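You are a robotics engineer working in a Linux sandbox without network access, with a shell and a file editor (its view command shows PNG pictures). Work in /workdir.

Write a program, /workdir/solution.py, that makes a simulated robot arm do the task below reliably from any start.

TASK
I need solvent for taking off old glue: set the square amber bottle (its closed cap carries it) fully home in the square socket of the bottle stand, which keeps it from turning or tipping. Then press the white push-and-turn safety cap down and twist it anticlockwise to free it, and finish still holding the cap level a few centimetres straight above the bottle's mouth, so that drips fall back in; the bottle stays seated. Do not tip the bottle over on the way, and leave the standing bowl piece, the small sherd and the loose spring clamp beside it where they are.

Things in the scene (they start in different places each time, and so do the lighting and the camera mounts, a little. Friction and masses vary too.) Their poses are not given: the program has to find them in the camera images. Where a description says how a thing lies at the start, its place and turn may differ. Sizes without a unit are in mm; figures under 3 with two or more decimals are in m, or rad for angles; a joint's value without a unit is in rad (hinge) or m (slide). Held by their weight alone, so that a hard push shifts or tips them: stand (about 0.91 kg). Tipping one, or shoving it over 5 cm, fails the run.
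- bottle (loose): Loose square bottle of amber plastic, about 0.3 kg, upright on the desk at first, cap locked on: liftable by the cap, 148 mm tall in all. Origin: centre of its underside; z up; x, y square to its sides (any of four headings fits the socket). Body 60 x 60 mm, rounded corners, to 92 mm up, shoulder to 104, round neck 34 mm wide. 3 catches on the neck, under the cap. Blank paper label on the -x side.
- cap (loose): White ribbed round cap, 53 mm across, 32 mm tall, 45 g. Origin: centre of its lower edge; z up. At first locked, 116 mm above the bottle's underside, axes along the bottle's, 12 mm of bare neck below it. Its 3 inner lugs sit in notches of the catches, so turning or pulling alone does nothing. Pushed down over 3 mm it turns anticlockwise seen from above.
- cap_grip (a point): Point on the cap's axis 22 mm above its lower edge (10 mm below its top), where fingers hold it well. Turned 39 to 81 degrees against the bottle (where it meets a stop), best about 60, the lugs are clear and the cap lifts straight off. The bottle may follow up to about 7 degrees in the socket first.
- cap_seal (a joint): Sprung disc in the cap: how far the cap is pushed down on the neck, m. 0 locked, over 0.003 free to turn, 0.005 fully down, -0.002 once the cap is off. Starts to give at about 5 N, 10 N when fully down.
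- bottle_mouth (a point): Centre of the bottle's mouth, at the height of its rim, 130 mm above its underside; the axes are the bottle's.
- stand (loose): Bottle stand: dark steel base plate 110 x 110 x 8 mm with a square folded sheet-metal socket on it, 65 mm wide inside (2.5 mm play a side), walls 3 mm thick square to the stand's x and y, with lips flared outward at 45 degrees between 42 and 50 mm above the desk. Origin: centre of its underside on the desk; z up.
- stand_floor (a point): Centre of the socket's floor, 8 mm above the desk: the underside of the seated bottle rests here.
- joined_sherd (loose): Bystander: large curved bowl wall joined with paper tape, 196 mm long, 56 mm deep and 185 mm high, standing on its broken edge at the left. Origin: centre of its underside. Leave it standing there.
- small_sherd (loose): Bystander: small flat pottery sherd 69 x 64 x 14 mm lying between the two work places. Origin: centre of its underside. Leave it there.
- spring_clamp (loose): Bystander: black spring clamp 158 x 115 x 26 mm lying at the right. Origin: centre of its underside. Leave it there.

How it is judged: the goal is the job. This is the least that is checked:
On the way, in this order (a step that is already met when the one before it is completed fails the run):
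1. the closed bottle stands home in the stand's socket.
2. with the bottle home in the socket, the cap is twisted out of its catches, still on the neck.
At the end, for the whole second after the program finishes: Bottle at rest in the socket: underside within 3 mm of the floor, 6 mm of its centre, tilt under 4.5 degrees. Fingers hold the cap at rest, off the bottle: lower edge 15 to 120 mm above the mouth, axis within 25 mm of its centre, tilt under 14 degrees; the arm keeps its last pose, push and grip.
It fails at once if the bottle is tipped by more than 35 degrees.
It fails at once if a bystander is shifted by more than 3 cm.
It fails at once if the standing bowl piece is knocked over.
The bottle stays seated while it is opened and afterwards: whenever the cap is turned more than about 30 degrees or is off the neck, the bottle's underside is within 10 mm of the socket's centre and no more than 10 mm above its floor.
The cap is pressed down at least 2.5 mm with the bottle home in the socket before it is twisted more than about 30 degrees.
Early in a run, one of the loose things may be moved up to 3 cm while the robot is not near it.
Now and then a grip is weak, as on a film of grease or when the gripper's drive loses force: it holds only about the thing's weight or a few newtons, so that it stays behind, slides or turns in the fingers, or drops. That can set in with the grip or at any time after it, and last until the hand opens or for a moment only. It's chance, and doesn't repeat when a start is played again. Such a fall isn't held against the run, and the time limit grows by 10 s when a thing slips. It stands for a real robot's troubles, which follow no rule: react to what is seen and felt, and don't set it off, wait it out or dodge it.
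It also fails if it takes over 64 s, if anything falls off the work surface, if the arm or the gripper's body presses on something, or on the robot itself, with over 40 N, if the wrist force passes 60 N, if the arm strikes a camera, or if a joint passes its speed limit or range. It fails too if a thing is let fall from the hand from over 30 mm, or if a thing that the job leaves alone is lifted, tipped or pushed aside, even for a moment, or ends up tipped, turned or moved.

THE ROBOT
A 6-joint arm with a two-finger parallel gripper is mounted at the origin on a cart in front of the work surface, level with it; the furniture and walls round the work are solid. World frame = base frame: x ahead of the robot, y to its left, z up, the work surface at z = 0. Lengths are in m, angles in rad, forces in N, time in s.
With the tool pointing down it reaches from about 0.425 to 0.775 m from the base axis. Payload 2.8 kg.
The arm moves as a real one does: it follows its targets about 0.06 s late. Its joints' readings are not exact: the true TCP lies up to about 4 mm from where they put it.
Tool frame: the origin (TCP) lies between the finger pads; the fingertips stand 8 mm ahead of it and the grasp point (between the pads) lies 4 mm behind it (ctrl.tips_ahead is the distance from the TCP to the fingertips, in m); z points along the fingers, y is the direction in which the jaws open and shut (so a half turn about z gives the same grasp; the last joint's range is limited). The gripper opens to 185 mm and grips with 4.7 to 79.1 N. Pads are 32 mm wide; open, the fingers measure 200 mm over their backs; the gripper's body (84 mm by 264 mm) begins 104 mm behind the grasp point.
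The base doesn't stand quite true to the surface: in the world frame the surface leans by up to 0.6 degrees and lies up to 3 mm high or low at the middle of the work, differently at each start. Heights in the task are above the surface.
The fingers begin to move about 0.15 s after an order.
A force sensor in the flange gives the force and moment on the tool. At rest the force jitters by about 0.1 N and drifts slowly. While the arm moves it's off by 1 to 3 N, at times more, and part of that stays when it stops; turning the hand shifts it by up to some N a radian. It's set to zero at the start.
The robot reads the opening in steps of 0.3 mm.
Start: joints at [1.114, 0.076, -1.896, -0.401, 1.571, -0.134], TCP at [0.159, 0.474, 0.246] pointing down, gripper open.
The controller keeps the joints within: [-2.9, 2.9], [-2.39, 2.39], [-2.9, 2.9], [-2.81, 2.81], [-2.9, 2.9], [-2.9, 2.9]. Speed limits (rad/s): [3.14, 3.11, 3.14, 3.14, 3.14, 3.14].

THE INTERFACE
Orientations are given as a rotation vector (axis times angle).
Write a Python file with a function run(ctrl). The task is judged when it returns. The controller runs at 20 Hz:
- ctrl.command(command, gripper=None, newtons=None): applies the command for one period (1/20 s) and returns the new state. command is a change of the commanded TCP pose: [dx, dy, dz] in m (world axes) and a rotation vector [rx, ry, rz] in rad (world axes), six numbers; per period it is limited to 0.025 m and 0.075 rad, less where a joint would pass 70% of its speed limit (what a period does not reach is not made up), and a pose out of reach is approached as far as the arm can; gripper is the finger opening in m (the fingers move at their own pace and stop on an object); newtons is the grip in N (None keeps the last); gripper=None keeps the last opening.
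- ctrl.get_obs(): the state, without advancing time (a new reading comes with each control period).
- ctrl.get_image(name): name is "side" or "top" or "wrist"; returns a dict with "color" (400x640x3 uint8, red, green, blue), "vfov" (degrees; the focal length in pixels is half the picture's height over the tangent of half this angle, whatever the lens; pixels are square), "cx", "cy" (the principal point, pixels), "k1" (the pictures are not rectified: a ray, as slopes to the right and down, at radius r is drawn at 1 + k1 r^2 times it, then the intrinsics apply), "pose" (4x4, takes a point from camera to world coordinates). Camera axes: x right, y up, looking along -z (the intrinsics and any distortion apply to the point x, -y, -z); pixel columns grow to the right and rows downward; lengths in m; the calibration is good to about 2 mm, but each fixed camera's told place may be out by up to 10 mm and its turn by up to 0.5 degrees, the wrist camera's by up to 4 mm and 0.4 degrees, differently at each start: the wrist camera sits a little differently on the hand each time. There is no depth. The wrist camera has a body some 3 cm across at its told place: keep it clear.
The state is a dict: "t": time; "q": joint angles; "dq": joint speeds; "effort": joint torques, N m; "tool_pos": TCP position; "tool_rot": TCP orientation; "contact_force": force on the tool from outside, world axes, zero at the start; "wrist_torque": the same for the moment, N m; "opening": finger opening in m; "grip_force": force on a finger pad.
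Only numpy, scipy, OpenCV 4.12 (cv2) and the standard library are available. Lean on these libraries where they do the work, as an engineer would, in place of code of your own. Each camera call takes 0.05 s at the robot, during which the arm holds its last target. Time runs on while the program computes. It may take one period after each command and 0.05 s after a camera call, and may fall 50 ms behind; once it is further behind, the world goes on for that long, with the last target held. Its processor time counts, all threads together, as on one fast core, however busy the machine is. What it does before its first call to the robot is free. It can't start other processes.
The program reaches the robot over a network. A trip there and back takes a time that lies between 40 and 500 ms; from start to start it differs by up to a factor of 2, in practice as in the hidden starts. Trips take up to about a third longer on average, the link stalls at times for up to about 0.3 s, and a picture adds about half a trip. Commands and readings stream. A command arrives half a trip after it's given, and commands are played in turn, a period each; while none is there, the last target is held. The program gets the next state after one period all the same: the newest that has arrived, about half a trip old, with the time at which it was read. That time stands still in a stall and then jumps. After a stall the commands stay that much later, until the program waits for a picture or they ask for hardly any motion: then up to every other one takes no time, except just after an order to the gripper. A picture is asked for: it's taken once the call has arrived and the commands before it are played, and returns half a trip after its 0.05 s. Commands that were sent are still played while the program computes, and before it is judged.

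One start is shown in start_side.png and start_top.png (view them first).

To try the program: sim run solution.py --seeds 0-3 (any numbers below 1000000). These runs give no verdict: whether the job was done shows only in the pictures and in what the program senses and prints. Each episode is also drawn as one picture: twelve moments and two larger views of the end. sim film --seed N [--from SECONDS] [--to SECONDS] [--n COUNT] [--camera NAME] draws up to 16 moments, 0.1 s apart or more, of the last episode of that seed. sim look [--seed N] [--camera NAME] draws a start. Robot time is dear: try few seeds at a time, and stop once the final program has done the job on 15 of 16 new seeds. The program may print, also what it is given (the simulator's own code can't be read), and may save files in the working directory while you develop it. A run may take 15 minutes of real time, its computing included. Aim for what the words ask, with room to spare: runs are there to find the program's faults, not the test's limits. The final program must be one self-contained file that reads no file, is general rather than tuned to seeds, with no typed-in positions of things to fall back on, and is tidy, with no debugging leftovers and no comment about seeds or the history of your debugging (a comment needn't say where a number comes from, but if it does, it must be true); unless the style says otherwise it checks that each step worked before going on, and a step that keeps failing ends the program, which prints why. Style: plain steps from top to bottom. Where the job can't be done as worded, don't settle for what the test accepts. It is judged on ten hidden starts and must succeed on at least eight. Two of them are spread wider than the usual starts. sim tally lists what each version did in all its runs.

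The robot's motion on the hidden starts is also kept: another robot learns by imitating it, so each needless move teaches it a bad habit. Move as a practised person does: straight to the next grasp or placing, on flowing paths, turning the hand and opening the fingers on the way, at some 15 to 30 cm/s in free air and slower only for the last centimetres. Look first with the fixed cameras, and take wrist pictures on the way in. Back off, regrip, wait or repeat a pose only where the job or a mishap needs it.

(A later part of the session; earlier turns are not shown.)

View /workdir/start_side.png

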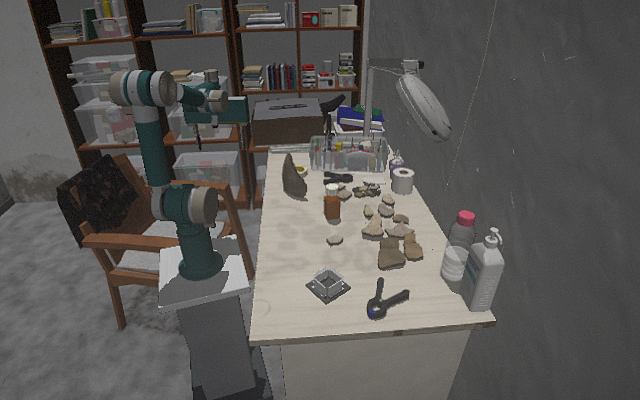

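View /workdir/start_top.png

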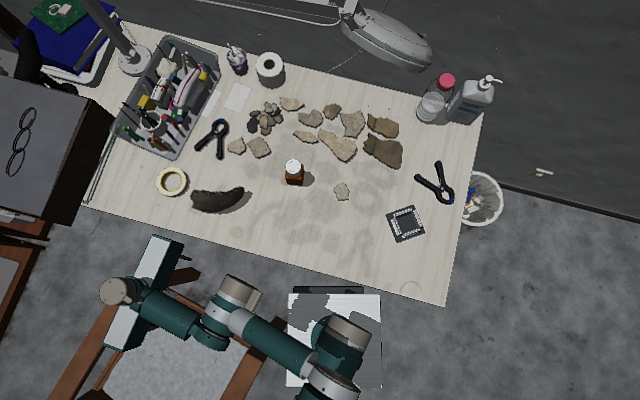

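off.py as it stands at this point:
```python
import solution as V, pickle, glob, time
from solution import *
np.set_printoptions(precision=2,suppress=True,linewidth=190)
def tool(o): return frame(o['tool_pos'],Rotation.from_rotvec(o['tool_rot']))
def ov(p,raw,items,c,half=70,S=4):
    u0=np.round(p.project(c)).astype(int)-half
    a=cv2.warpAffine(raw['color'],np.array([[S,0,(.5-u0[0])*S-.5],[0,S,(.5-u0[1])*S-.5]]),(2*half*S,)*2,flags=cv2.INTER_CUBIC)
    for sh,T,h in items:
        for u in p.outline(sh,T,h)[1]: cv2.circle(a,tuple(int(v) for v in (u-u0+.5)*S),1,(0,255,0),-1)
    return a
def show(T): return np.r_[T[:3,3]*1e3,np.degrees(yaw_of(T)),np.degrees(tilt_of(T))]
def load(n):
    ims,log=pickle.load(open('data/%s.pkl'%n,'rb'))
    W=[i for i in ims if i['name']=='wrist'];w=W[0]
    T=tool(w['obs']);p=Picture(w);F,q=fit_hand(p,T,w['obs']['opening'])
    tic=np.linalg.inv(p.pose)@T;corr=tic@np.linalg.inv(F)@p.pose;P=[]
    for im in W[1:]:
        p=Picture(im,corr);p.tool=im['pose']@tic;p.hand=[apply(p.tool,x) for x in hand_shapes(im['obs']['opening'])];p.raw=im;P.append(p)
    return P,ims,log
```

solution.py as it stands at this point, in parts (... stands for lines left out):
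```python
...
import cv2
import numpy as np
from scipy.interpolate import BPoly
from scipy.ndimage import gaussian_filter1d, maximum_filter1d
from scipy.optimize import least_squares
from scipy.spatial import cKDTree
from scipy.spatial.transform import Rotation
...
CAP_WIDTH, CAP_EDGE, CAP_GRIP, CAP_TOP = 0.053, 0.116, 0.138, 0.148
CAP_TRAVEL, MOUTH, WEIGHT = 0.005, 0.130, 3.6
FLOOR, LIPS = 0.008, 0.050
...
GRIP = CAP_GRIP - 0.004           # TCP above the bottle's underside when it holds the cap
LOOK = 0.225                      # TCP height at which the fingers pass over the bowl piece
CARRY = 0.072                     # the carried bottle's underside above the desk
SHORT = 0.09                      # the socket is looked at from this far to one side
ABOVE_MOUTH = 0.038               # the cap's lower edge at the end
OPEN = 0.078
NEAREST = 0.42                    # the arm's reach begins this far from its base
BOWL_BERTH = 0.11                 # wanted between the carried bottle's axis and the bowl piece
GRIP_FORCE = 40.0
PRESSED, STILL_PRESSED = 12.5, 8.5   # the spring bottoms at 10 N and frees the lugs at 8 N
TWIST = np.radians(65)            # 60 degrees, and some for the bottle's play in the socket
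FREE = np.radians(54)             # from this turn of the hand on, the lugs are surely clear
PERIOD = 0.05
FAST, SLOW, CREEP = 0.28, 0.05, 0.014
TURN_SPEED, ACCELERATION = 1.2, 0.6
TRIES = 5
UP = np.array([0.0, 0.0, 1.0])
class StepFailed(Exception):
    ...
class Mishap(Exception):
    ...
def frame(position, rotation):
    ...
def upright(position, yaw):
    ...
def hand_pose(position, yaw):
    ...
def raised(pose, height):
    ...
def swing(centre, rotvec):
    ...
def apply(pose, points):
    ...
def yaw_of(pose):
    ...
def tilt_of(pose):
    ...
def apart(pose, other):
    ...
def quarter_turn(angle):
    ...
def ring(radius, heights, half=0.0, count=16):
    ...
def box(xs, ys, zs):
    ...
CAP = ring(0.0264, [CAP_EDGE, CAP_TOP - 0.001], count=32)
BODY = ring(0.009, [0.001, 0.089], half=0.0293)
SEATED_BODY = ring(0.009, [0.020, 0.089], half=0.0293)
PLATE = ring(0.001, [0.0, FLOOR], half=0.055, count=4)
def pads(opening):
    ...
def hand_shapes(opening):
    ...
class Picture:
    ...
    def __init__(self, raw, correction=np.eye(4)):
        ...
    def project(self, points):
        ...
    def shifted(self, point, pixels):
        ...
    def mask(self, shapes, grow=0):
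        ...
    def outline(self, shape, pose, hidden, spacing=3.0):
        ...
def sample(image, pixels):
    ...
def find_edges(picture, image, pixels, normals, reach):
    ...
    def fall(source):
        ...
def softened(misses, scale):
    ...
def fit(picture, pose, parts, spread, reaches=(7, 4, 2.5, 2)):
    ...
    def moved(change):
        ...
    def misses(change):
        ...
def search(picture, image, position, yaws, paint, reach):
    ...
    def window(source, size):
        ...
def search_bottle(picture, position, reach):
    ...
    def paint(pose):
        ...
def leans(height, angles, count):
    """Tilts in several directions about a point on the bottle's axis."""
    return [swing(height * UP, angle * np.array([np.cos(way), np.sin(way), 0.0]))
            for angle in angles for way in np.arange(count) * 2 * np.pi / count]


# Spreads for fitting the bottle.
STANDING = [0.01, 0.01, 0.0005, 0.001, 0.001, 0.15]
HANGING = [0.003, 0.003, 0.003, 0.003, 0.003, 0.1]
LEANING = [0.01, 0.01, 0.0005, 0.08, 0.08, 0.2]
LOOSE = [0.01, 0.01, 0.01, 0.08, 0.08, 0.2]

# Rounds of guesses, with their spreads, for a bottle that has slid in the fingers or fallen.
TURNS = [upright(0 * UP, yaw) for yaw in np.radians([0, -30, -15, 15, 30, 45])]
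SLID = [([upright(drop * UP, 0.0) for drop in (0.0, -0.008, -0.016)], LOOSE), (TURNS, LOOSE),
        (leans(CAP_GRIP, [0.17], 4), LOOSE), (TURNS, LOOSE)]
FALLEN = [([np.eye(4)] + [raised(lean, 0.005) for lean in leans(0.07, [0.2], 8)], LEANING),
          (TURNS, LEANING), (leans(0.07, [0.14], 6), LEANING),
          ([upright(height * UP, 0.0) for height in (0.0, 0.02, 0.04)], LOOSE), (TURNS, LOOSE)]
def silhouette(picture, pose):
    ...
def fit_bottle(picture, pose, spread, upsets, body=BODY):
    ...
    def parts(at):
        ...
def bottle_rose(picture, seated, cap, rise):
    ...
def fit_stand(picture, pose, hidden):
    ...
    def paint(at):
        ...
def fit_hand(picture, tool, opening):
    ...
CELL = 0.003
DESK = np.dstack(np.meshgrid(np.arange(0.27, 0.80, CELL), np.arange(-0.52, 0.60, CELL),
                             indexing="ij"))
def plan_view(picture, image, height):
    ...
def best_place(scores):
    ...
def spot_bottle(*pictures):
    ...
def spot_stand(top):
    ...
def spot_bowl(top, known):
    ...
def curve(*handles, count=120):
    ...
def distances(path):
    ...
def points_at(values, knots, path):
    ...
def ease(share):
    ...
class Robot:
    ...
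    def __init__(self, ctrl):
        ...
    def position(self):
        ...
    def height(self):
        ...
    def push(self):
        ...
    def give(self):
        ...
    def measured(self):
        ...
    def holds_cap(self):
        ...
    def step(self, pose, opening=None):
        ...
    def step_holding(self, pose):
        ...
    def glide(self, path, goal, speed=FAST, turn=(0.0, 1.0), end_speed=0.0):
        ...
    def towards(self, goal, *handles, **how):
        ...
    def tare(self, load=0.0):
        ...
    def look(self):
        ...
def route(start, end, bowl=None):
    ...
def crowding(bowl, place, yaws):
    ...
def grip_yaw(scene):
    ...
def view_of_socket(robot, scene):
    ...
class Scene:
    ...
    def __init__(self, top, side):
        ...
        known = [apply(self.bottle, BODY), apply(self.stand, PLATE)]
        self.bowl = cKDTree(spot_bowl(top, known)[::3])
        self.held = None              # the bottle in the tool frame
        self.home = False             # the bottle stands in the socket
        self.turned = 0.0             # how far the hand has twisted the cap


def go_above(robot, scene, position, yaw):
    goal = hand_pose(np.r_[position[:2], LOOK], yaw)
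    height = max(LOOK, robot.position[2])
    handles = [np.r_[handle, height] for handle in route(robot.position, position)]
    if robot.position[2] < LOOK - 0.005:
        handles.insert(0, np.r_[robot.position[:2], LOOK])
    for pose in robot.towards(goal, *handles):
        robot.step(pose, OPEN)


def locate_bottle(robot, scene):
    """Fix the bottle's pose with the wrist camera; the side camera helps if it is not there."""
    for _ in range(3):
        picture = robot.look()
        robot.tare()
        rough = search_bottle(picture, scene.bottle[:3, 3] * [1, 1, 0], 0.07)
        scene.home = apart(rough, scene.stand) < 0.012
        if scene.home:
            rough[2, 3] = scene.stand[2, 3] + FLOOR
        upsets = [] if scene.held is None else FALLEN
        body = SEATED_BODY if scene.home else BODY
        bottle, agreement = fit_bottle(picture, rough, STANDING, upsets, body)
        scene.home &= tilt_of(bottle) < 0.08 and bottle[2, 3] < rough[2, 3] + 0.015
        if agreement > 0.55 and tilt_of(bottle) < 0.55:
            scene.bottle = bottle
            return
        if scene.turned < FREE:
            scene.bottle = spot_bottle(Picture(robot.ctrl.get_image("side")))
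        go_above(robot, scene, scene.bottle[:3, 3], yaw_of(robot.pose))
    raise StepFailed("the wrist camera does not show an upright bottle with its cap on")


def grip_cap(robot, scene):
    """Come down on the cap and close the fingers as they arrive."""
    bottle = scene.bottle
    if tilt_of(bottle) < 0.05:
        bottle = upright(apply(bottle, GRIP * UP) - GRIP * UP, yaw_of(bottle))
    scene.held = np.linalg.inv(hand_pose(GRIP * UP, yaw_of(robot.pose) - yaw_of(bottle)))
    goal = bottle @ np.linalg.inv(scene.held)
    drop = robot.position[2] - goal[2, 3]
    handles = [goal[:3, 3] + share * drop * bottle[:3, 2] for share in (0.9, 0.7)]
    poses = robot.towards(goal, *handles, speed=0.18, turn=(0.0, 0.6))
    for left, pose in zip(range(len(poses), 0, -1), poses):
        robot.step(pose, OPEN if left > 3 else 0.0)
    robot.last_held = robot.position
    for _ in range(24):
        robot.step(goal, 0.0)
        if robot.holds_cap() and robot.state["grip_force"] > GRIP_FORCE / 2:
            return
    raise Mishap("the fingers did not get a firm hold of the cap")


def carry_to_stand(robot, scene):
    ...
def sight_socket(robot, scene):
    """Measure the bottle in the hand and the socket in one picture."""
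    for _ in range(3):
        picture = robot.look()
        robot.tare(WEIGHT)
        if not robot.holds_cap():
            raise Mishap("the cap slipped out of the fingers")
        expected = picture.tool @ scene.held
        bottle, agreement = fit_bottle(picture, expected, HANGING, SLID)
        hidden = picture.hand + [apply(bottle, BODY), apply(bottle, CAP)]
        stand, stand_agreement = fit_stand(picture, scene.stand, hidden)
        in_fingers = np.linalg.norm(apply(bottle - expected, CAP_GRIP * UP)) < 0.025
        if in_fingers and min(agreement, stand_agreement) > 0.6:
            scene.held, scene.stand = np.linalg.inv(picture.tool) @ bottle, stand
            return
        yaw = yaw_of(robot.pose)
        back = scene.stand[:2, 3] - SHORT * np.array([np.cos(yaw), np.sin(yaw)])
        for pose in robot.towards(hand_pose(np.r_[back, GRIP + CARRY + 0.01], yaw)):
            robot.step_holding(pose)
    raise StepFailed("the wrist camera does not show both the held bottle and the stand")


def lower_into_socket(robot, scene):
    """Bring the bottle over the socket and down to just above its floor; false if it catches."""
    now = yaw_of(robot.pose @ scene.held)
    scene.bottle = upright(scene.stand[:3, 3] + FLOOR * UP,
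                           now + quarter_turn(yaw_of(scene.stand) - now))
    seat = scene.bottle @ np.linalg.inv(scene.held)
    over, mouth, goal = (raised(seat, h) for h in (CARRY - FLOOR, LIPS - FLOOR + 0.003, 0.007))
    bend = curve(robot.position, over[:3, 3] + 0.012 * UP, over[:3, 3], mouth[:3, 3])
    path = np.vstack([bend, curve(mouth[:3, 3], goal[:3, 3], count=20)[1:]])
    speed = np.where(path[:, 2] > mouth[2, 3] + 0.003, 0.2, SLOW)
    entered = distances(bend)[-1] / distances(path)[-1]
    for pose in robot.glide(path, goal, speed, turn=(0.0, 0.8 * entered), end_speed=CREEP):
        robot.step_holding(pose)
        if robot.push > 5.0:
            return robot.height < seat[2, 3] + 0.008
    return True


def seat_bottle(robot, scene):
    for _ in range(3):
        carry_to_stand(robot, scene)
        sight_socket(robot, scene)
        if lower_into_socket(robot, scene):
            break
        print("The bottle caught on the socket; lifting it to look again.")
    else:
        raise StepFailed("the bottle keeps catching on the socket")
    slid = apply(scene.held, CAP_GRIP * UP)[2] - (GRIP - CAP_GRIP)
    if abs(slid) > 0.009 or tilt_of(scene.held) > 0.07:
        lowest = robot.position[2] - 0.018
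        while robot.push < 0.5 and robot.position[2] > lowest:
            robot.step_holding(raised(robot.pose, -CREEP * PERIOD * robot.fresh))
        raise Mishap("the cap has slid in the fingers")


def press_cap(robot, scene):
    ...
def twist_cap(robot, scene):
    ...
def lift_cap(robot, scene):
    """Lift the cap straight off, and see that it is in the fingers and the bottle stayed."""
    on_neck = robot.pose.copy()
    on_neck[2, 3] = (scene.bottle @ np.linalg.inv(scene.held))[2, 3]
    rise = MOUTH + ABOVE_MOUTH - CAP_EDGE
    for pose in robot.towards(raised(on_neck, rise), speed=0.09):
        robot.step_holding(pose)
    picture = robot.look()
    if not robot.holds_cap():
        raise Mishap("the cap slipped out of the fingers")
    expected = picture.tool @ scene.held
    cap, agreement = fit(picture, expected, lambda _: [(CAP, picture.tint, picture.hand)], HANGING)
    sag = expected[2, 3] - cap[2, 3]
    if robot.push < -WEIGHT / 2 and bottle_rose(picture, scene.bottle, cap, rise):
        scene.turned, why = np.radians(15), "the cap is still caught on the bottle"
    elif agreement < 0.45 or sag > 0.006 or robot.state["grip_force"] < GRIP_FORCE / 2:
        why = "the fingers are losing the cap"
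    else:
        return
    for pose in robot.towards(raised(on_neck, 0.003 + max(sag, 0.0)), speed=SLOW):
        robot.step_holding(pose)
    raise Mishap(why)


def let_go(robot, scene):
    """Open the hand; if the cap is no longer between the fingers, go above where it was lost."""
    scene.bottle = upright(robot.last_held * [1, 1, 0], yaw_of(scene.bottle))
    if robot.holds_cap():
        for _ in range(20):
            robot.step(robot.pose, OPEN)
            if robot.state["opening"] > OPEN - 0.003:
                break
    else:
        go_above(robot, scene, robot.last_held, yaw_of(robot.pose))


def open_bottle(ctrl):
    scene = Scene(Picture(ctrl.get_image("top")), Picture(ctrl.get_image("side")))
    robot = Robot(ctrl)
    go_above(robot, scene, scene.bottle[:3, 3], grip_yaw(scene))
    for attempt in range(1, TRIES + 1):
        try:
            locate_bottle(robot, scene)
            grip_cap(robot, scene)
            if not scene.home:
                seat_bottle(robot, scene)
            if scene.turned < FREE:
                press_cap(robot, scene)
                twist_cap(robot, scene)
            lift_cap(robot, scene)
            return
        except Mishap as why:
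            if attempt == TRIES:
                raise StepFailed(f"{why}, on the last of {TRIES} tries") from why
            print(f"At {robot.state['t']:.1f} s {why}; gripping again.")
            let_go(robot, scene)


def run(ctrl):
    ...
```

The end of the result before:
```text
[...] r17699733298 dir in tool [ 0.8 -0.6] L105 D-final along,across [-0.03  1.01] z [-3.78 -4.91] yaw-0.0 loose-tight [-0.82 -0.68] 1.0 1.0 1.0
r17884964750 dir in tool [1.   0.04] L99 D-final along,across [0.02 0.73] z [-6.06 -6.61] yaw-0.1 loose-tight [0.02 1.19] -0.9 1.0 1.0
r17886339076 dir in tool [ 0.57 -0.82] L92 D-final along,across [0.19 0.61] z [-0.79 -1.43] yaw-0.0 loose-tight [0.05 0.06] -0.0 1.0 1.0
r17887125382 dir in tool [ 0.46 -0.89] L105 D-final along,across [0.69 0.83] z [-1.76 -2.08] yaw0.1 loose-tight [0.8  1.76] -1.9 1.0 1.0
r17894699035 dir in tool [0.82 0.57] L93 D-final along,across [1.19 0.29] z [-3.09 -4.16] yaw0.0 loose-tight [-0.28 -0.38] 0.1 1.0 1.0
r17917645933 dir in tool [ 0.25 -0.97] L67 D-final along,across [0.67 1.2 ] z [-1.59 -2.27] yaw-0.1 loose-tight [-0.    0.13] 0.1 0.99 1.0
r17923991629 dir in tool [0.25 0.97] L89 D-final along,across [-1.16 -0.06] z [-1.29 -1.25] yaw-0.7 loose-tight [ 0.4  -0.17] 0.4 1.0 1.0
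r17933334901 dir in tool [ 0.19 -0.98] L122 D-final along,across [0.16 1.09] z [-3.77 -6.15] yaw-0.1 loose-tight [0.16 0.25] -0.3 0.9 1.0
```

```bash
cd /workdir; python3 - <<'E'
s=open('solution.py').read()
def rep(a,b):
    global s
    assert a in s,a
    s=s.replace(a,b)
rep("HANGING = [0.003, 0.003, 0.003, 0.003, 0.003, 0.1]","HANGING = [0.003, 0.003, 0.003, 0.008, 0.008, 0.1]")
rep("over[:3, 3] + 0.012 * UP","over[:3, 3] + 0.005 * UP")
rep("        if robot.push > 5.0:\n","        if min(robot.forces[-2:]) - robot.zero > 3.5:\n")
a=s.index("def locate_bottle");b=s.index("def grip_cap")
s=s[:a]+'''def locate_bottle(robot, scene):
    """Fix the bottle's pose with the wrist camera; the side camera helps if it is not there.

    A bottle that has been dropped may still be rocking, so it must be seen twice in one place.
    """
    handled, last_cap = scene.held is not None, np.full(3, np.inf)
    for _ in range(6):
        picture = robot.look()
        robot.tare()
        rough = search_bottle(picture, scene.bottle[:3, 3] * [1, 1, 0], 0.07)
        scene.home = apart(rough, scene.stand) < 0.012
        if scene.home:
            rough[2, 3] = scene.stand[2, 3] + FLOOR
        bottle, agreement = fit_bottle(picture, rough, STANDING, FALLEN if handled else [],
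                                       SEATED_BODY if scene.home else BODY)
        scene.home &= tilt_of(bottle) < 0.08 and bottle[2, 3] < rough[2, 3] + 0.015
        cap = apply(bottle, CAP_GRIP * UP)
        if agreement > 0.55 and tilt_of(bottle) < 0.55:
            scene.bottle = bottle
            if not handled or scene.home or np.linalg.norm(cap - last_cap) < 0.005:
                return
            last_cap = cap
        else:
            scene.bottle = spot_bottle(Picture(robot.ctrl.get_image("side")))
        place = apply(scene.bottle, CAP_GRIP * UP)
        if np.linalg.norm((place - robot.position)[:2]) > 0.015 or robot.height < LOOK - 0.01:
            go_above(robot, place, yaw_of(robot.pose))
    raise StepFailed("the wrist camera does not show an upright bottle with its cap on")


'''+s[b:]
rep("def go_above(robot, scene, position","def go_above(robot, position")
rep("go_above(robot, scene, scene.bottle[:3, 3], grip","go_above(robot, scene.bottle[:3, 3], grip")
rep('''    if robot.holds_cap():
        for _ in range(20):
            robot.step(robot.pose, OPEN)
            if robot.state["opening"] > OPEN - 0.003:
                break
    else:
        go_above(robot, scene, robot.last_held, yaw_of(robot.pose))
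''','''    if not robot.holds_cap():
        go_above(robot, robot.last_held, yaw_of(robot.pose))
    for _ in range(30):
        if robot.state["opening"] > OPEN - 0.003:
            return
        robot.step(robot.pose, OPEN)
    raise StepFailed("the fingers do not open")
''')
rep('''GRIP_FORCE / 2:
            return
    raise Mishap("the fingers did not''','''GRIP_FORCE / 2:
            return
        if robot.state["opening"] < CAP_WIDTH - 0.01:
            break
    raise Mishap("the fingers did not''')
rep('''def go_above(robot, position, yaw):
''','''def go_above(robot, position, yaw):
    """Go to the looking pose above a place, setting the fingers and the yaw on the way."""
''')
rep('''def seat_bottle(robot, scene):
''','''def seat_bottle(robot, scene):
    """Take the bottle into the socket; if it has slid in the fingers, set it down to regrip."""
''')
rep('''    scene.bottle = upright(robot.last_held * [1, 1, 0], yaw_of(scene.bottle))''','''    scene.bottle = upright(robot.last_held * [1, 1, 0], 0.0)''')
open('solution.py','w').write(s)
E
sed -n '/^def view_of_socket/,$p' solution.py; awk 'length>100' solution.py; python3 -m pyflakes solution.py
cat solution.py part_dev.py > dev.py; sim run dev.py --seeds 6,9
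t(){ (cat solution.py part_dev.py part_fault.py; echo "$2") > f$1.py; sim run f$1.py --seeds $1; }; t 20 "FAULT=('carry_to_stand',20,'drop')"
```

```text
def view_of_socket(robot, scene):
    """A hand pose on the way in: bottle square to the socket, which the camera sees past it."""
    centre, now = scene.stand[:3, 3] * [1, 1, 0], yaw_of(robot.pose)
    bearing = np.arctan2(centre[1], centre[0])
    square = now + quarter_turn(yaw_of(scene.stand) - yaw_of(robot.pose @ scene.held))
    options = []
    for yaw in square + np.pi / 2 * np.arange(-2, 3):
        if max(abs(yaw - bearing), abs(yaw + TWIST - bearing)) > 2.3:
            continue
        sweep = yaw + np.linspace(0, TWIST, 4)
        effort = 0.05 * (yaw - now) ** 2 + 0.01 * crowding(scene.bowl, centre, sweep)
        for ahead in yaw + np.radians(np.arange(-75, 76, 15)):
            place = centre - SHORT * np.array([np.cos(ahead), np.sin(ahead), 0.0])
            squeeze = max(0.0, BOWL_BERTH - scene.bowl.query(place[:2])[0])
            way = np.linalg.norm((place - robot.position)[:2])
            options.append((effort + way + 100 * squeeze ** 2, place, yaw))
    _, place, yaw = min(options, key=lambda option: option[0])
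    return hand_pose(place + (GRIP + CARRY) * UP, yaw)


# ---------------------------------------------------------------- the job

class Scene:
    """What is known of the things and of how far the job has got."""

    def __init__(self, top, side):
        self.bottle, self.stand = spot_bottle(top, side), spot_stand(top)
        known = [apply(self.bottle, BODY), apply(self.stand, PLATE)]
        self.bowl = cKDTree(spot_bowl(top, known)[::3])
        self.held = None              # the bottle in the tool frame
        self.home = False             # the bottle stands in the socket
        self.turned = 0.0             # how far the hand has twisted the cap


def go_above(robot, position, yaw):
    """Go to the looking pose above a place, setting the fingers and the yaw on the way."""
    goal = hand_pose(np.r_[position[:2], LOOK], yaw)
    height = max(LOOK, robot.position[2])
    handles = [np.r_[handle, height] for handle in route(robot.position, position)]
    if robot.position[2] < LOOK - 0.005:
        handles.insert(0, np.r_[robot.position[:2], LOOK])
    for pose in robot.towards(goal, *handles):
        robot.step(pose, OPEN)


def locate_bottle(robot, scene):
    """Fix the bottle's pose with the wrist camera; the side camera helps if it is not there.

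    A bottle that has been dropped may still be rocking, so it must be seen twice in one place.
    """
    handled, last_cap = scene.held is not None, np.full(3, np.inf)
    for _ in range(6):
        picture = robot.look()
        robot.tare()
        rough = search_bottle(picture, scene.bottle[:3, 3] * [1, 1, 0], 0.07)
        scene.home = apart(rough, scene.stand) < 0.012
        if scene.home:
            rough[2, 3] = scene.stand[2, 3] + FLOOR
        bottle, agreement = fit_bottle(picture, rough, STANDING, FALLEN if handled else [],
                                       SEATED_BODY if scene.home else BODY)
        scene.home &= tilt_of(bottle) < 0.08 and bottle[2, 3] < rough[2, 3] + 0.015
        cap = apply(bottle, CAP_GRIP * UP)
        if agreement > 0.55 and tilt_of(bottle) < 0.55:
            scene.bottle = bottle
            if not handled or scene.home or np.linalg.norm(cap - last_cap) < 0.005:
                return
            last_cap = cap
        else:
            scene.bottle = spot_bottle(Picture(robot.ctrl.get_image("side")))
        place = apply(scene.bottle, CAP_GRIP * UP)
        if np.linalg.norm((place - robot.position)[:2]) > 0.015 or robot.height < LOOK - 0.01:
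            go_above(robot, place, yaw_of(robot.pose))
    raise StepFailed("the wrist camera does not show an upright bottle with its cap on")


def grip_cap(robot, scene):
    """Come down on the cap and close the fingers as they arrive."""
    bottle = scene.bottle
    if tilt_of(bottle) < 0.05:
        bottle = upright(apply(bottle, GRIP * UP) - GRIP * UP, yaw_of(bottle))
    scene.held = np.linalg.inv(hand_pose(GRIP * UP, yaw_of(robot.pose) - yaw_of(bottle)))
    goal = bottle @ np.linalg.inv(scene.held)
    drop = robot.position[2] - goal[2, 3]
    handles = [goal[:3, 3] + share * drop * bottle[:3, 2] for share in (0.9, 0.7)]
    poses = robot.towards(goal, *handles, speed=0.18, turn=(0.0, 0.6))
    for left, pose in zip(range(len(poses), 0, -1), poses):
        robot.step(pose, OPEN if left > 3 else 0.0)
    robot.last_held = robot.position
    for _ in range(24):
        robot.step(goal, 0.0)
        if robot.holds_cap() and robot.state["grip_force"] > GRIP_FORCE / 2:
            return
        if robot.state["opening"] < CAP_WIDTH - 0.01:
            break
    raise Mishap("the fingers did not get a firm hold of the cap")


def carry_to_stand(robot, scene):
    """Lift the bottle straight up and sweep it round to the socket's side."""
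    goal, start = view_of_socket(robot, scene), robot.position
    level = curve(start[:2], *route(start, goal[:3, 3], scene.bowl), goal[:2, 3])
    along = distances(level)
    knee = min(start[2] + 0.026, goal[2, 3])
    blend = min(np.clip(apart(robot.pose, scene.stand) - 0.13, 0.002, 0.07), along[-1] / 2)
    angles = np.linspace(0, np.pi / 2, 30)
    ways = np.r_[np.zeros(8), blend * (1 - np.cos(angles)), np.linspace(blend, along[-1], 60)[1:]]
    heights = np.r_[np.linspace(start[2], knee, 9)[:-1],
                    knee + (goal[2, 3] - knee) * np.sin(angles), np.full(59, goal[2, 3])]
    path = np.c_[points_at(ways, along, level), heights]
    clear = distances(path)[20] / distances(path)[-1]
    for pose in robot.glide(path, goal, turn=(min(clear + 0.05, 0.9), 1.0)):
        robot.step_holding(pose)


def sight_socket(robot, scene):
    """Measure the bottle in the hand and the socket in one picture."""
    for _ in range(3):
        picture = robot.look()
        robot.tare(WEIGHT)
        if not robot.holds_cap():
            raise Mishap("the cap slipped out of the fingers")
        expected = picture.tool @ scene.held
        bottle, agreement = fit_bottle(picture, expected, HANGING, SLID)
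        hidden = picture.hand + [apply(bottle, BODY), apply(bottle, CAP)]
        stand, stand_agreement = fit_stand(picture, scene.stand, hidden)
        in_fingers = np.linalg.norm(apply(bottle - expected, CAP_GRIP * UP)) < 0.025
        if in_fingers and min(agreement, stand_agreement) > 0.6:
            scene.held, scene.stand = np.linalg.inv(picture.tool) @ bottle, stand
            return
        yaw = yaw_of(robot.pose)
        back = scene.stand[:2, 3] - SHORT * np.array([np.cos(yaw), np.sin(yaw)])
        for pose in robot.towards(hand_pose(np.r_[back, GRIP + CARRY + 0.01], yaw)):
            robot.step_holding(pose)
    raise StepFailed("the wrist camera does not show both the held bottle and the stand")


def lower_into_socket(robot, scene):
    """Bring the bottle over the socket and down to just above its floor; false if it catches."""
    now = yaw_of(robot.pose @ scene.held)
    scene.bottle = upright(scene.stand[:3, 3] + FLOOR * UP,
                           now + quarter_turn(yaw_of(scene.stand) - now))
    seat = scene.bottle @ np.linalg.inv(scene.held)
    over, mouth, goal = (raised(seat, h) for h in (CARRY - FLOOR, LIPS - FLOOR + 0.003, 0.007))
    bend = curve(robot.position, over[:3, 3] + 0.005 * UP, over[:3, 3], mouth[:3, 3])
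    path = np.vstack([bend, curve(mouth[:3, 3], goal[:3, 3], count=20)[1:]])
    speed = np.where(path[:, 2] > mouth[2, 3] + 0.003, 0.2, SLOW)
    entered = distances(bend)[-1] / distances(path)[-1]
    for pose in robot.glide(path, goal, speed, turn=(0.0, 0.8 * entered), end_speed=CREEP):
        robot.step_holding(pose)
        if min(robot.forces[-2:]) - robot.zero > 3.5:
            return robot.height < seat[2, 3] + 0.008
    return True


def seat_bottle(robot, scene):
    """Take the bottle into the socket; if it has slid in the fingers, set it down to regrip."""
    for _ in range(3):
        carry_to_stand(robot, scene)
        sight_socket(robot, scene)
        if lower_into_socket(robot, scene):
            break
        print("The bottle caught on the socket; lifting it to look again.")
    else:
        raise StepFailed("the bottle keeps catching on the socket")
    slid = apply(scene.held, CAP_GRIP * UP)[2] - (GRIP - CAP_GRIP)
    if abs(slid) > 0.009 or tilt_of(scene.held) > 0.07:
        lowest = robot.position[2] - 0.018
        while robot.push < 0.5 and robot.position[2] > lowest:
            robot.step_holding(raised(robot.pose, -CREEP * PERIOD * robot.fresh))
        raise Mishap("the cap has slid in the fingers")


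def press_cap(robot, scene):
    """Go down by feel until the bottle is on the floor and the cap's spring has bottomed."""
    expected = (scene.bottle @ np.linalg.inv(scene.held))[2, 3] - CAP_TRAVEL
    lowest = expected - 0.010
    for _ in range(160):
        if robot.push > PRESSED:
            break
        if robot.push > 3.5:
            lowest = max(lowest, robot.height - CAP_TRAVEL - 0.004)
        if robot.height < lowest:
            raise Mishap("the fingers slid down the cap under the push")
        speed = np.clip(0.002 * (PRESSED + 1 - robot.push), 0.005, CREEP)
        robot.step_holding(raised(robot.pose, -speed * PERIOD * robot.fresh))
    else:
        raise StepFailed("the push on the cap does not build up")
    if robot.height > expected + 0.012:
        raise Mishap("the bottle stopped short of the socket's floor")
    scene.bottle = raised(scene.bottle, robot.height - expected)
    scene.stand[2, 3] = scene.bottle[2, 3] - FLOOR
    scene.home = True


def twist_cap(robot, scene):
    """Turn the pressed cap about its axis at an even push. A slip shows as a loss of push."""
    start, before = robot.pose, scene.turned
    centre = apply(start @ scene.held, CAP_GRIP * UP)
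    torque, angle = robot.state["wrist_torque"][2], TWIST - before
    count = int(np.ceil(1.5 * angle / (TURN_SPEED * PERIOD)))
    shift = np.zeros(3)
    for share in ease(np.arange(1, count + 3) / count):
        excess = np.clip(robot.push - PRESSED - 3.0, -3.0, 6.0) * robot.fresh
        shift += robot.give() + 0.0005 * excess * PERIOD * UP
        shift = shift.clip([-0.004, -0.004, -0.001], [0.004, 0.004, 0.002])
        robot.step_holding(upright(shift, 0.0) @ swing(centre, share * angle * UP) @ start)
        if robot.push < STILL_PRESSED:
            raise Mishap("the fingers slipped on the cap while twisting")
        scene.turned = before + yaw_of(robot.measured() @ np.linalg.inv(start))
        if torque - robot.state["wrist_torque"][2] > 0.35:
            if scene.turned < np.radians(30):
                raise Mishap("the cap does not turn")
            break
    scene.turned = max(scene.turned, FREE)


def lift_cap(robot, scene):
    """Lift the cap straight off, and see that it is in the fingers and the bottle stayed."""
    on_neck = robot.pose.copy()
    on_neck[2, 3] = (scene.bottle @ np.linalg.inv(scene.held))[2, 3]
    rise = MOUTH + ABOVE_MOUTH - CAP_EDGE
    for pose in robot.towards(raised(on_neck, rise), speed=0.09):
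        robot.step_holding(pose)
    picture = robot.look()
    if not robot.holds_cap():
        raise Mishap("the cap slipped out of the fingers")
    expected = picture.tool @ scene.held
    cap, agreement = fit(picture, expected, lambda _: [(CAP, picture.tint, picture.hand)], HANGING)
    sag = expected[2, 3] - cap[2, 3]
    if robot.push < -WEIGHT / 2 and bottle_rose(picture, scene.bottle, cap, rise):
        scene.turned, why = np.radians(15), "the cap is still caught on the bottle"
    elif agreement < 0.45 or sag > 0.006 or robot.state["grip_force"] < GRIP_FORCE / 2:
        why = "the fingers are losing the cap"
    else:
        return
    for pose in robot.towards(raised(on_neck, 0.003 + max(sag, 0.0)), speed=SLOW):
        robot.step_holding(pose)
    raise Mishap(why)


def let_go(robot, scene):
    """Open the hand; if the cap is no longer between the fingers, go above where it was lost."""
    scene.bottle = upright(robot.last_held * [1, 1, 0], 0.0)
    if not robot.holds_cap():
        go_above(robot, robot.last_held, yaw_of(robot.pose))
    for _ in range(30):
        if robot.state["opening"] > OPEN - 0.003:
            return
        robot.step(robot.pose, OPEN)
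    raise StepFailed("the fingers do not open")


def open_bottle(ctrl):
    scene = Scene(Picture(ctrl.get_image("top")), Picture(ctrl.get_image("side")))
    robot = Robot(ctrl)
    go_above(robot, scene.bottle[:3, 3], grip_yaw(scene))
    for attempt in range(1, TRIES + 1):
        try:
            locate_bottle(robot, scene)
            grip_cap(robot, scene)
            if not scene.home:
                seat_bottle(robot, scene)
            if scene.turned < FREE:
                press_cap(robot, scene)
                twist_cap(robot, scene)
            lift_cap(robot, scene)
            return
        except Mishap as why:
            if attempt == TRIES:
                raise StepFailed(f"{why}, on the last of {TRIES} tries") from why
            print(f"At {robot.state['t']:.1f} s {why}; gripping again.")
            let_go(robot, scene)


def run(ctrl):
    try:
        open_bottle(ctrl)
        print("Done: the bottle is seated and the cap is held above its mouth.")
    except StepFailed as why:
        print(f"Stopped: {why}.")
seed 6: ran (17.92 s, 0.5 s of it while the program computed)
  peaks (forces smoothed over 0.04 s; joint_speed as a share of its limit): {'wrist_N': 24.44, 'joint_speed': 0.42}
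  printed:
    4.2 locate_bottle ([487.4, -208.4, -0.5, 21.5, 0.0], np.False_, 'bowl 520') ['hand 0.99 dz3.5', 'bottle 0.78 dz-0.5'] 2
    7.6 sight_socket ([-2.5, -0.8, 133.0, 1.3, 0.8], [-0.6, -0.1, -5.0], [494.8, 167.4, -1.7, 83.5, 0.0], 'bowl 145') ['bottle 0.87 dz1.0', 'bottle 0.84 dz1.4', 'bottle 0.84 dz9.4', 'bottle 0.83 dz17.3', 'stand 1.00 dz-1.7'] 5
    The bottle caught on the socket; lifting it to look again.
    10.6 sight_socket ([-7.7, -1.9, 135.5, 1.7, 2.9], [-0.8, -0.6, -2.3], [493.1, 168.0, -2.4, 83.5, 0.0], 'bowl 144') ['insert push max 7.6', 'bottle 0.89 dz-2.5', 'stand 1.00 dz-0.7'] 3
    13.5 press_cap err 3.4 ['insert push max -2.0'] 1
    15.0 twist_cap turn 64 push 14.9..25.0 [] 0
    16.1 lift_cap push -1.0 grip 40 ['lift_cap 0.96 dz0.9'] 1
    Done: the bottle is seated and the cap is held above its mouth.
    log r18636530023 t 16.1167
seed 9: ran (13.56 s, 0.51 s of it while the program computed)
  peaks (forces smoothed over 0.04 s; joint_speed as a share of its limit): {'wrist_N': 24.02, 'joint_speed': 0.37}
  printed:
    3.1 locate_bottle ([419.1, 121.8, -0.5, 21.4, 0.0], np.False_, 'bowl 247') ['hand 0.95 dz1.8', 'bottle 0.76 dz-0.5'] 2
    5.8 sight_socket ([-3.0, 0.4, 136.9, -38.6, 0.5], [-2.0, 0.0, -1.1], [516.3, -79.5, -3.1, 16.5, 0.0], 'bowl 442') ['bottle 0.96 dz-2.9', 'stand 0.99 dz-3.1'] 2
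    9.0 press_cap err 1.1 ['insert push max -2.2'] 1
    10.6 twist_cap turn 64 push 18.6..25.0 [] 0
    11.7 lift_cap push -0.0 grip 40 ['lift_cap 0.93 dz0.2'] 1
    Done: the bottle is seated and the cap is held above its mouth.
    log r18629363955 t 11.75
seed 6 drawn, picture: /workdir/pics/film_38_6.png
seed 9 drawn, picture: /workdir/pics/film_38_9.png
2 run
seed 20: ran (17.1 s, 0.45 s of it while the program computed)
  peaks (forces smoothed over 0.04 s; joint_speed as a share of its limit): {'wrist_N': 25.08, 'joint_speed': 0.41}
  printed:
    3.0 locate_bottle ([569.6, 204.5, -0.3, 78.8, 0.0], np.False_, 'bowl 132') ['hand 0.98 dz2.2', 'bottle 0.85 dz-0.3'] 2
    FAULT ('carry_to_stand', 20, 'drop') 5.2083
    At 5.8 s the cap slipped out of the fingers; gripping again.
    6.9 locate_bottle ([492.4, 3.6, -0.5, 76.1, 0.0], np.False_, 'bowl 285') ['bottle 0.89 dz-0.5', 'bottle 0.90 dz-0.5'] 2
    9.6 sight_socket ([-2.3, 0.1, 135.5, -86.8, 0.4], [-1.5, 0.5, -2.5], [482.6, -211.9, 1.8, 2.5, 0.0], 'bowl 499') ['bottle 0.91 dz-1.5', 'stand 0.94 dz1.8'] 2
    12.8 press_cap err -1.6 ['insert push max 2.7'] 1
    14.3 twist_cap turn 65 push 15.3..25.3 [] 0
    15.4 lift_cap push -0.2 grip 40 ['lift_cap 1.00 dz0.5'] 1
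    Done: the bottle is seated and the cap is held above its mouth.
    log r18682539896 t 15.3583
seed 20 drawn, picture: /workdir/pics/film_39_20.png
1 run
```

```bash
cd /workdir; cat > t10.py <<'E'
from off import *
S=[]
for f in sorted(glob.glob('data/r*.pkl')):
    n=f[5:-4]
    if n in('r17658432384','r18180570613','r18461747488','r18682539896','r17952177031'):continue
    P,ims,log=load(n)
    p=P[0];b,q=fit_bottle(p,search_bottle(p,p.tool[:3,3]*[1,1,0],.07),STANDING,[])
    S.append((n,P[1],np.linalg.inv(hand_pose(GRIP*UP,yaw_of(p.tool)-yaw_of(b)))))
pickle.dump(S,open('data/S.pk','wb'))
E
python3 t10.py; cat > t11.py <<'E'
from off import *
S=pickle.load(open('data/S.pk','rb'))
def ev(body,pr=False):
    R=[];A=[]
    for n,p,held in S:
        h,q=fit_bottle(p,p.tool@held,[.003,.003,.003,.05,.05,.1],[],body);H=np.linalg.inv(p.tool)@h;c=apply(H,.138*UP)
        R.append(np.r_[c*1e3,(H[:2,3]-c[:2])*1e3,np.degrees(quarter_turn(yaw_of(H)-yaw_of(held))),q])
        if pr: print(n,R[-1],round(np.degrees(quarter_turn(yaw_of(H)))))
        if n in('r18636530023','r18629363955','r17884964750'): A.append(ov(p,p.raw,[(body,h,p.hand+[apply(h,CAP)]),(CAP,h,p.hand)],h[:3,3]+.075*UP,45,7))
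    if pr: cv2.imwrite('pics/w.png',np.hstack(A)[...,::-1])
    return np.mean(R,0),np.std(R,0)
if __name__=='__main__':
  ev(BODY,True)
  for cr,bz,bt,h in [(.009,.001,.089,.0293),(.009,.006,.089,.0293),(.009,.01,.089,.0293),(.009,.001,.089,.0288),(.011,.006,.089,.0293),(.007,.006,.089,.0293),(.009,.008,.089,.0298),(.009,.008,.085,.0298),(.009,.006,.092,.029)]:
    print(cr,bz,bt,h,*ev(ring(cr,[bz,bt],h)))
E
python3 t11.py
```

View /workdir/pics/w.png

```text
r17283384276 [ 0.74  0.22 -3.97 -0.56 -1.64  0.11  0.92] 0
r17286494363 [ 0.22  0.4  -5.48 -0.33 -0.    0.15  0.97] 29
r17288389194 [-0.3  -0.45 -0.69  0.16  0.16 -0.69  1.  ] -30
r17645510187 [-1.35 -0.08 -2.43 -0.73 -0.5   1.74  0.93] -19
r17647410748 [-2.6   0.06  0.11 -0.25 -1.73  1.02  0.91] 11
r17651377237 [-0.59 -0.09 -5.25 -2.08 -1.1   4.75  0.89] 2
r17685801752 [ 0.29 -0.03 -3.83 -0.02 -1.42  2.35  0.91] 16
r17699733298 [ 0.25 -0.53  0.67 -0.55  1.73 -1.76  0.93] 22
r17884964750 [-2.48  0.06 -0.04 -0.47 -1.65  0.51  0.92] 11
r17886339076 [-0.19 -0.16 -3.06 -0.1  -0.32  0.57  0.97] 27
r17887125382 [-0.43 -0.04 -5.15 -2.16 -1.66  3.78  0.85] 2
r17894699035 [-1.93  0.07 -1.31 -1.31  0.39  2.55  0.96] -39
r17917645933 [-0.35 -0.59 -1.99 -1.08 -0.1   0.66  0.94] -33
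r17923991629 [-2.05  0.01 -2.67 -0.15  0.75  0.03  0.93] 16
r17933334901 [ 0.03 -0.05  1.44 -0.98 -0.29  1.42  0.98] 14
r18117868152 [-1.84  0.09 -1.32 -1.69 -0.03  2.39  0.96] -39
r18229576165 [-1.4  -0.06  2.09 -0.34 -1.3   1.53  0.94] -13
r18282535650 [-0.64 -0.19 -5.12 -0.95 -0.73  2.56  0.87] 27
r18405091715 [ 0.21 -0.05 -4.54  0.87 -0.46  0.2   0.99] -35
r18515309511 [-2.31  0.21 -1.73  0.31 -0.9   2.66  0.92] 4
r18629363955 [-1.92  0.01 -1.26 -1.31  0.39  2.9   0.97] -39
r18636530023 [-0.51 -0.02 -5.28 -2.12 -1.68  3.57  0.83] 2
0.009 0.001 0.089 0.0293 [-0.87 -0.05 -2.31 -0.72 -0.55  1.5   0.93] [1.01 0.23 2.27 0.8  0.91 1.55 0.04]
0.009 0.006 0.089 0.0293 [-0.97 -0.06 -2.13 -0.14 -0.52  1.5   0.94] [1.01 0.22 2.27 0.82 0.91 1.53 0.03]
0.009 0.01 0.089 0.0293 [-1.06 -0.06 -1.98  0.37 -0.49  1.47  0.95] [1.01 0.22 2.25 0.82 0.94 1.51 0.03]
0.009 0.001 0.089 0.0288 [-0.98 -0.06 -2.15  0.05 -0.57  1.49  0.89] [1.02 0.22 2.31 0.85 1.04 1.73 0.05]
0.011 0.006 0.089 0.0293 [-1.03 -0.05 -2.02  0.06 -0.65  1.59  0.89] [1.02 0.25 2.29 0.85 0.93 1.44 0.05]
0.007 0.006 0.089 0.0293 [-0.99 -0.09 -2.04 -0.33 -0.3   1.46  0.96] [1.   0.21 2.17 0.8  0.87 1.54 0.03]
0.009 0.008 0.089 0.0298 [-0.99 -0.09 -1.93 -0.65 -0.3   1.57  0.96] [1.01 0.23 2.14 0.83 0.9  1.58 0.03]
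0.009 0.008 0.085 0.0298 [-0.91 -0.07 -2.2  -0.71 -0.32  1.53  0.95] [1.01 0.21 2.24 0.83 0.92 1.54 0.03]
0.009 0.006 0.092 0.029 [-1.05 -0.05 -2.    0.34 -0.63  1.45  0.92] [1.01 0.24 2.26 0.82 0.96 1.57 0.04]
```

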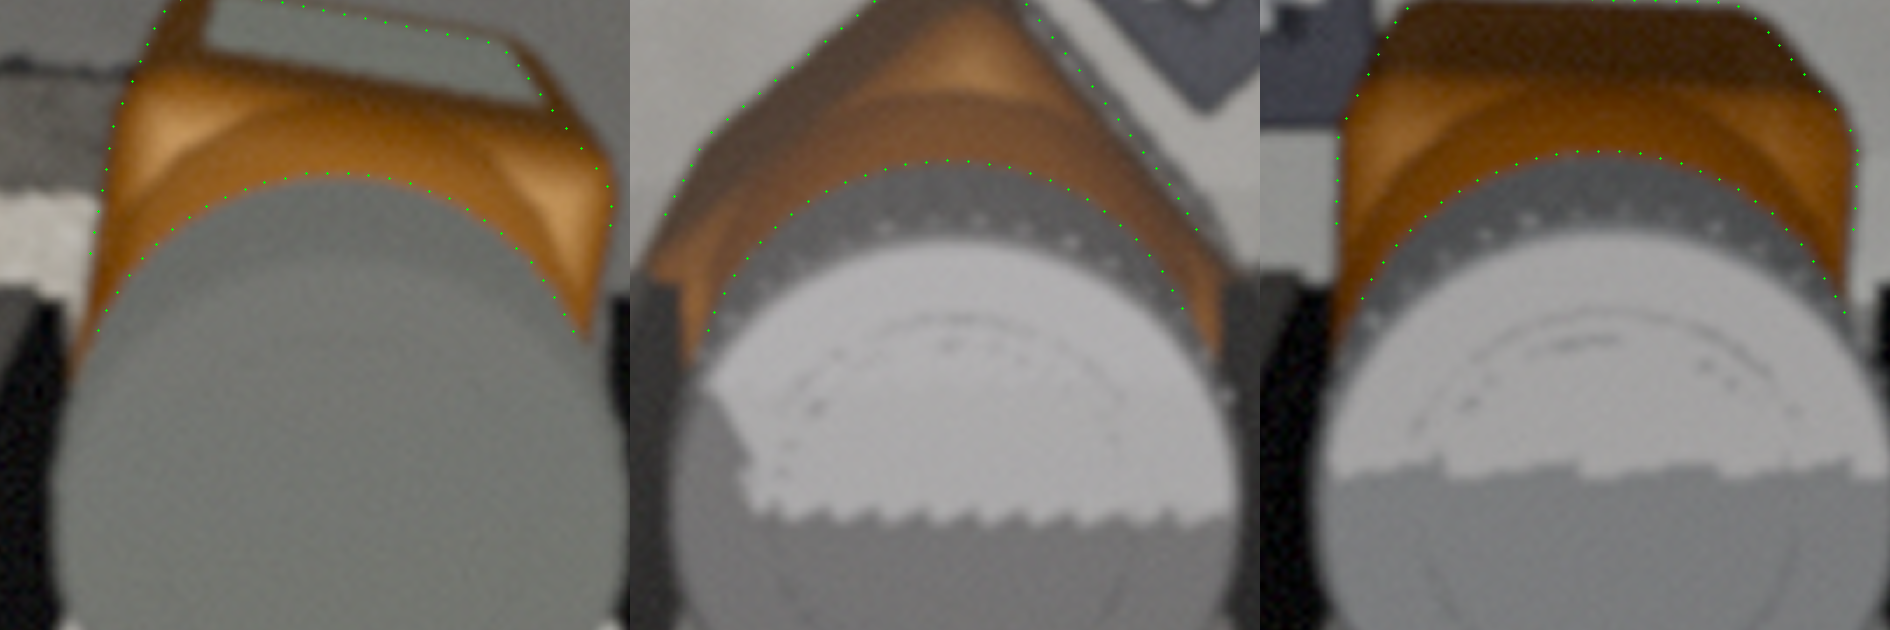

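```bash
cd /workdir; cat > t12.py <<'E'
from off import *
S={n:(p,h) for n,p,h in pickle.load(open('data/S.pk','rb'))};A=[]
for n in('r18636530023','r18629363955','r18282535650'):
    p,held=S[n];h,q=fit_bottle(p,p.tool@held,HANGING,[]);hull=silhouette(p,h);c=h[:3,3]+.04*UP;Z=7;half=48
    a=ov(p,p.raw,[(BODY,h,p.hand+[apply(h,CAP)]),(CAP,h,p.hand)],c,half,Z);u0=np.round(p.project(c)).astype(int)-half
    for sh,im,hid in((BODY,hull,p.hand+[apply(h,CAP)]),(CAP,p.tint,p.hand)):
        _,px,nr=p.outline(sh,h,hid);o,s=find_edges(p,im,px,nr,3)
        for u in px+nr*o[:,None]: cv2.circle(a,tuple(int(v) for v in (u-u0+.5)*Z),2,(255,0,0),-1)
    A.append(a)
cv2.imwrite('pics/w.png',np.hstack(A)[...,::-1])
E
python3 t12.py
```

View /workdir/pics/w.png

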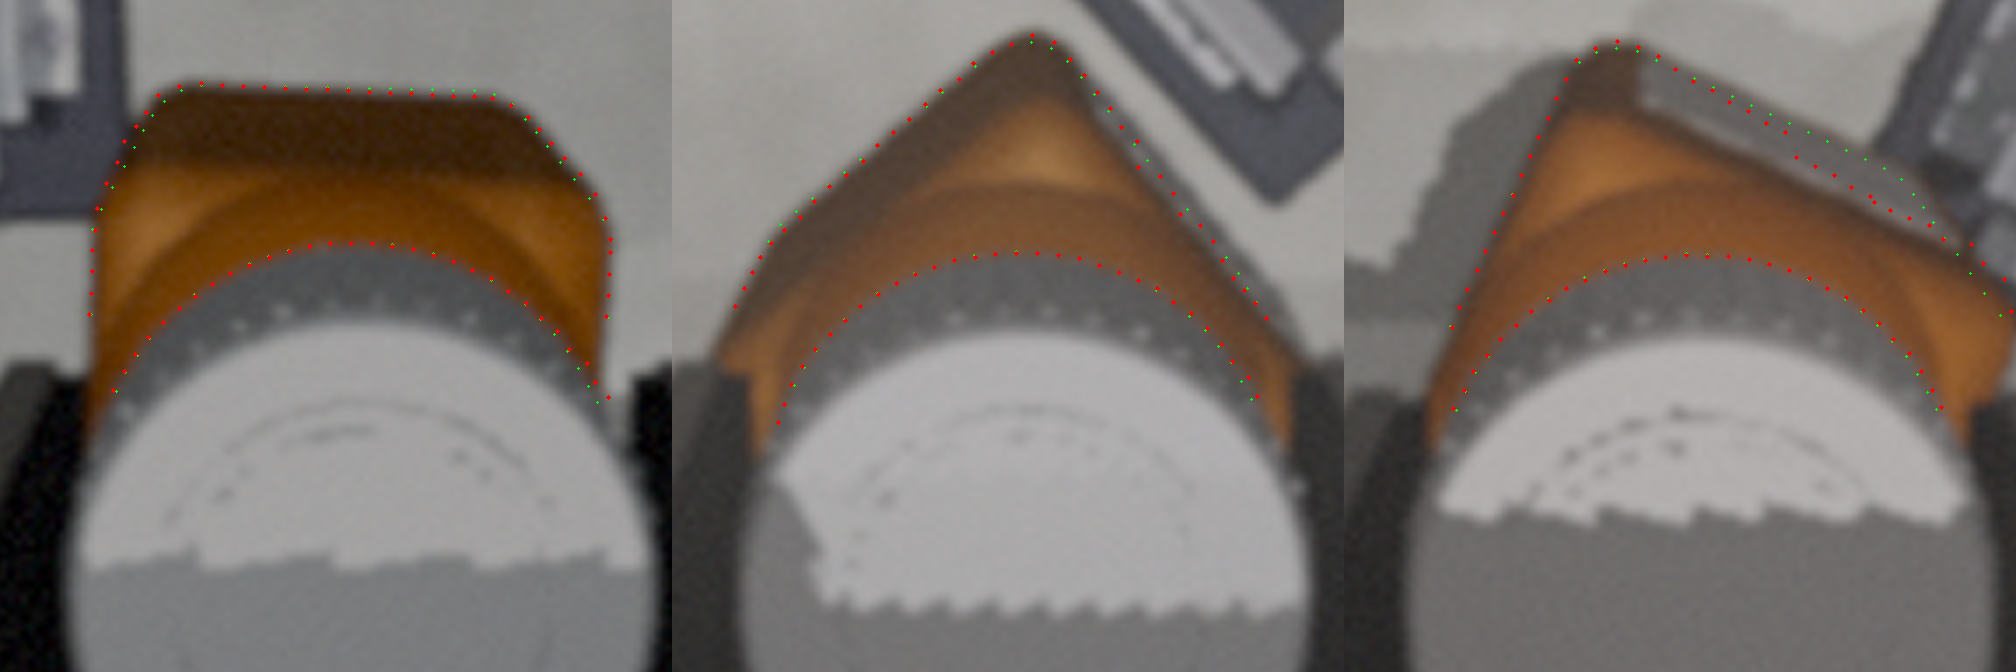

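```bash
cd /workdir; cat > t13.py <<'E'
from off import *
import itertools
S=[]
for n,p,h in pickle.load(open('data/S.pk','rb')):
    P,_,_=load(n);p0=P[0];S.append((n,p0,search_bottle(p0,p0.tool[:3,3]*[1,1,0],.07),p))
def ev(body):
    R=[]
    for n,p0,r,p in S:
        b,q0=fit_bottle(p0,r,STANDING,[],body);held=np.linalg.inv(hand_pose(GRIP*UP,yaw_of(p0.tool)-yaw_of(b)))
        h,q=fit_bottle(p,p.tool@held,[.003,.003,.003,.003,.003,.1],[],body);H=np.linalg.inv(p.tool)@h;c=apply(H,.138*UP)
        R.append(np.r_[(H[:2,3]-c[:2])*1e3,np.degrees(quarter_turn(yaw_of(H)-yaw_of(held))),q0,q])
    return np.mean(R,0),np.std(R,0),np.min(R,0)[3:]
for cr,bz,h,bt in itertools.product((.005,.007),(.006,.012),(.0292,.0297),(.087,.091)):
    print(cr,bz,h,bt,*ev(ring(cr,[bz,bt],h)))
E
python3 t13.py
```

```text
0.005 0.006 0.0292 0.087 [-0.11 -0.04  0.71  0.88  0.94] [0.45 0.2  1.21 0.06 0.04] [0.74 0.85]
0.005 0.006 0.0292 0.091 [-0.07 -0.05  0.67  0.88  0.94] [0.43 0.21 1.23 0.06 0.04] [0.76 0.88]
0.005 0.006 0.0297 0.087 [-0.45 -0.04  0.85  0.81  0.92] [0.41 0.16 1.58 0.09 0.04] [0.62 0.85]
0.005 0.006 0.0297 0.091 [-0.41 -0.03  1.2   0.8   0.91] [0.37 0.15 1.96 0.08 0.03] [0.63 0.87]
0.005 0.012 0.0292 0.087 [ 0.23 -0.02  0.82  0.89  0.94] [0.38 0.18 1.24 0.05 0.03] [0.76 0.88]
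0.005 0.012 0.0292 0.091 [ 0.27 -0.04  0.76  0.89  0.94] [0.36 0.19 1.18 0.06 0.03] [0.74 0.89]
0.005 0.012 0.0297 0.087 [-0.08 -0.03  0.56  0.84  0.91] [0.41 0.17 1.11 0.07 0.05] [0.7  0.83]
0.005 0.012 0.0297 0.091 [-0.09 -0.02  0.78  0.83  0.9 ] [0.4  0.17 1.25 0.07 0.04] [0.72 0.82]
0.007 0.006 0.0292 0.087 [-0.08 -0.09  0.9   0.88  0.96] [0.43 0.29 1.   0.07 0.03] [0.76 0.86]
0.007 0.006 0.0292 0.091 [-0.03 -0.08  0.61  0.88  0.96] [0.43 0.29 1.25 0.06 0.03] [0.76 0.89]
0.007 0.006 0.0297 0.087 [-0.41 -0.05  1.09  0.86  0.94] [0.41 0.25 1.63 0.08 0.04] [0.68 0.87]
0.007 0.006 0.0297 0.091 [-0.38 -0.05  1.23  0.84  0.93] [0.4  0.25 1.69 0.08 0.04] [0.67 0.87]
0.007 0.012 0.0292 0.087 [ 0.3  -0.08  0.83  0.9   0.97] [0.41 0.31 1.08 0.06 0.03] [0.76 0.88]
0.007 0.012 0.0292 0.091 [ 0.34 -0.08  0.75  0.9   0.96] [0.4  0.31 1.11 0.05 0.03] [0.78 0.87]
0.007 0.012 0.0297 0.087 [-0.01 -0.04  0.55  0.88  0.94] [0.42 0.26 1.07 0.06 0.04] [0.77 0.86]
0.007 0.012 0.0297 0.091 [-0.   -0.04  0.62  0.86  0.94] [0.42 0.26 1.2  0.07 0.03] [0.71 0.88]
```

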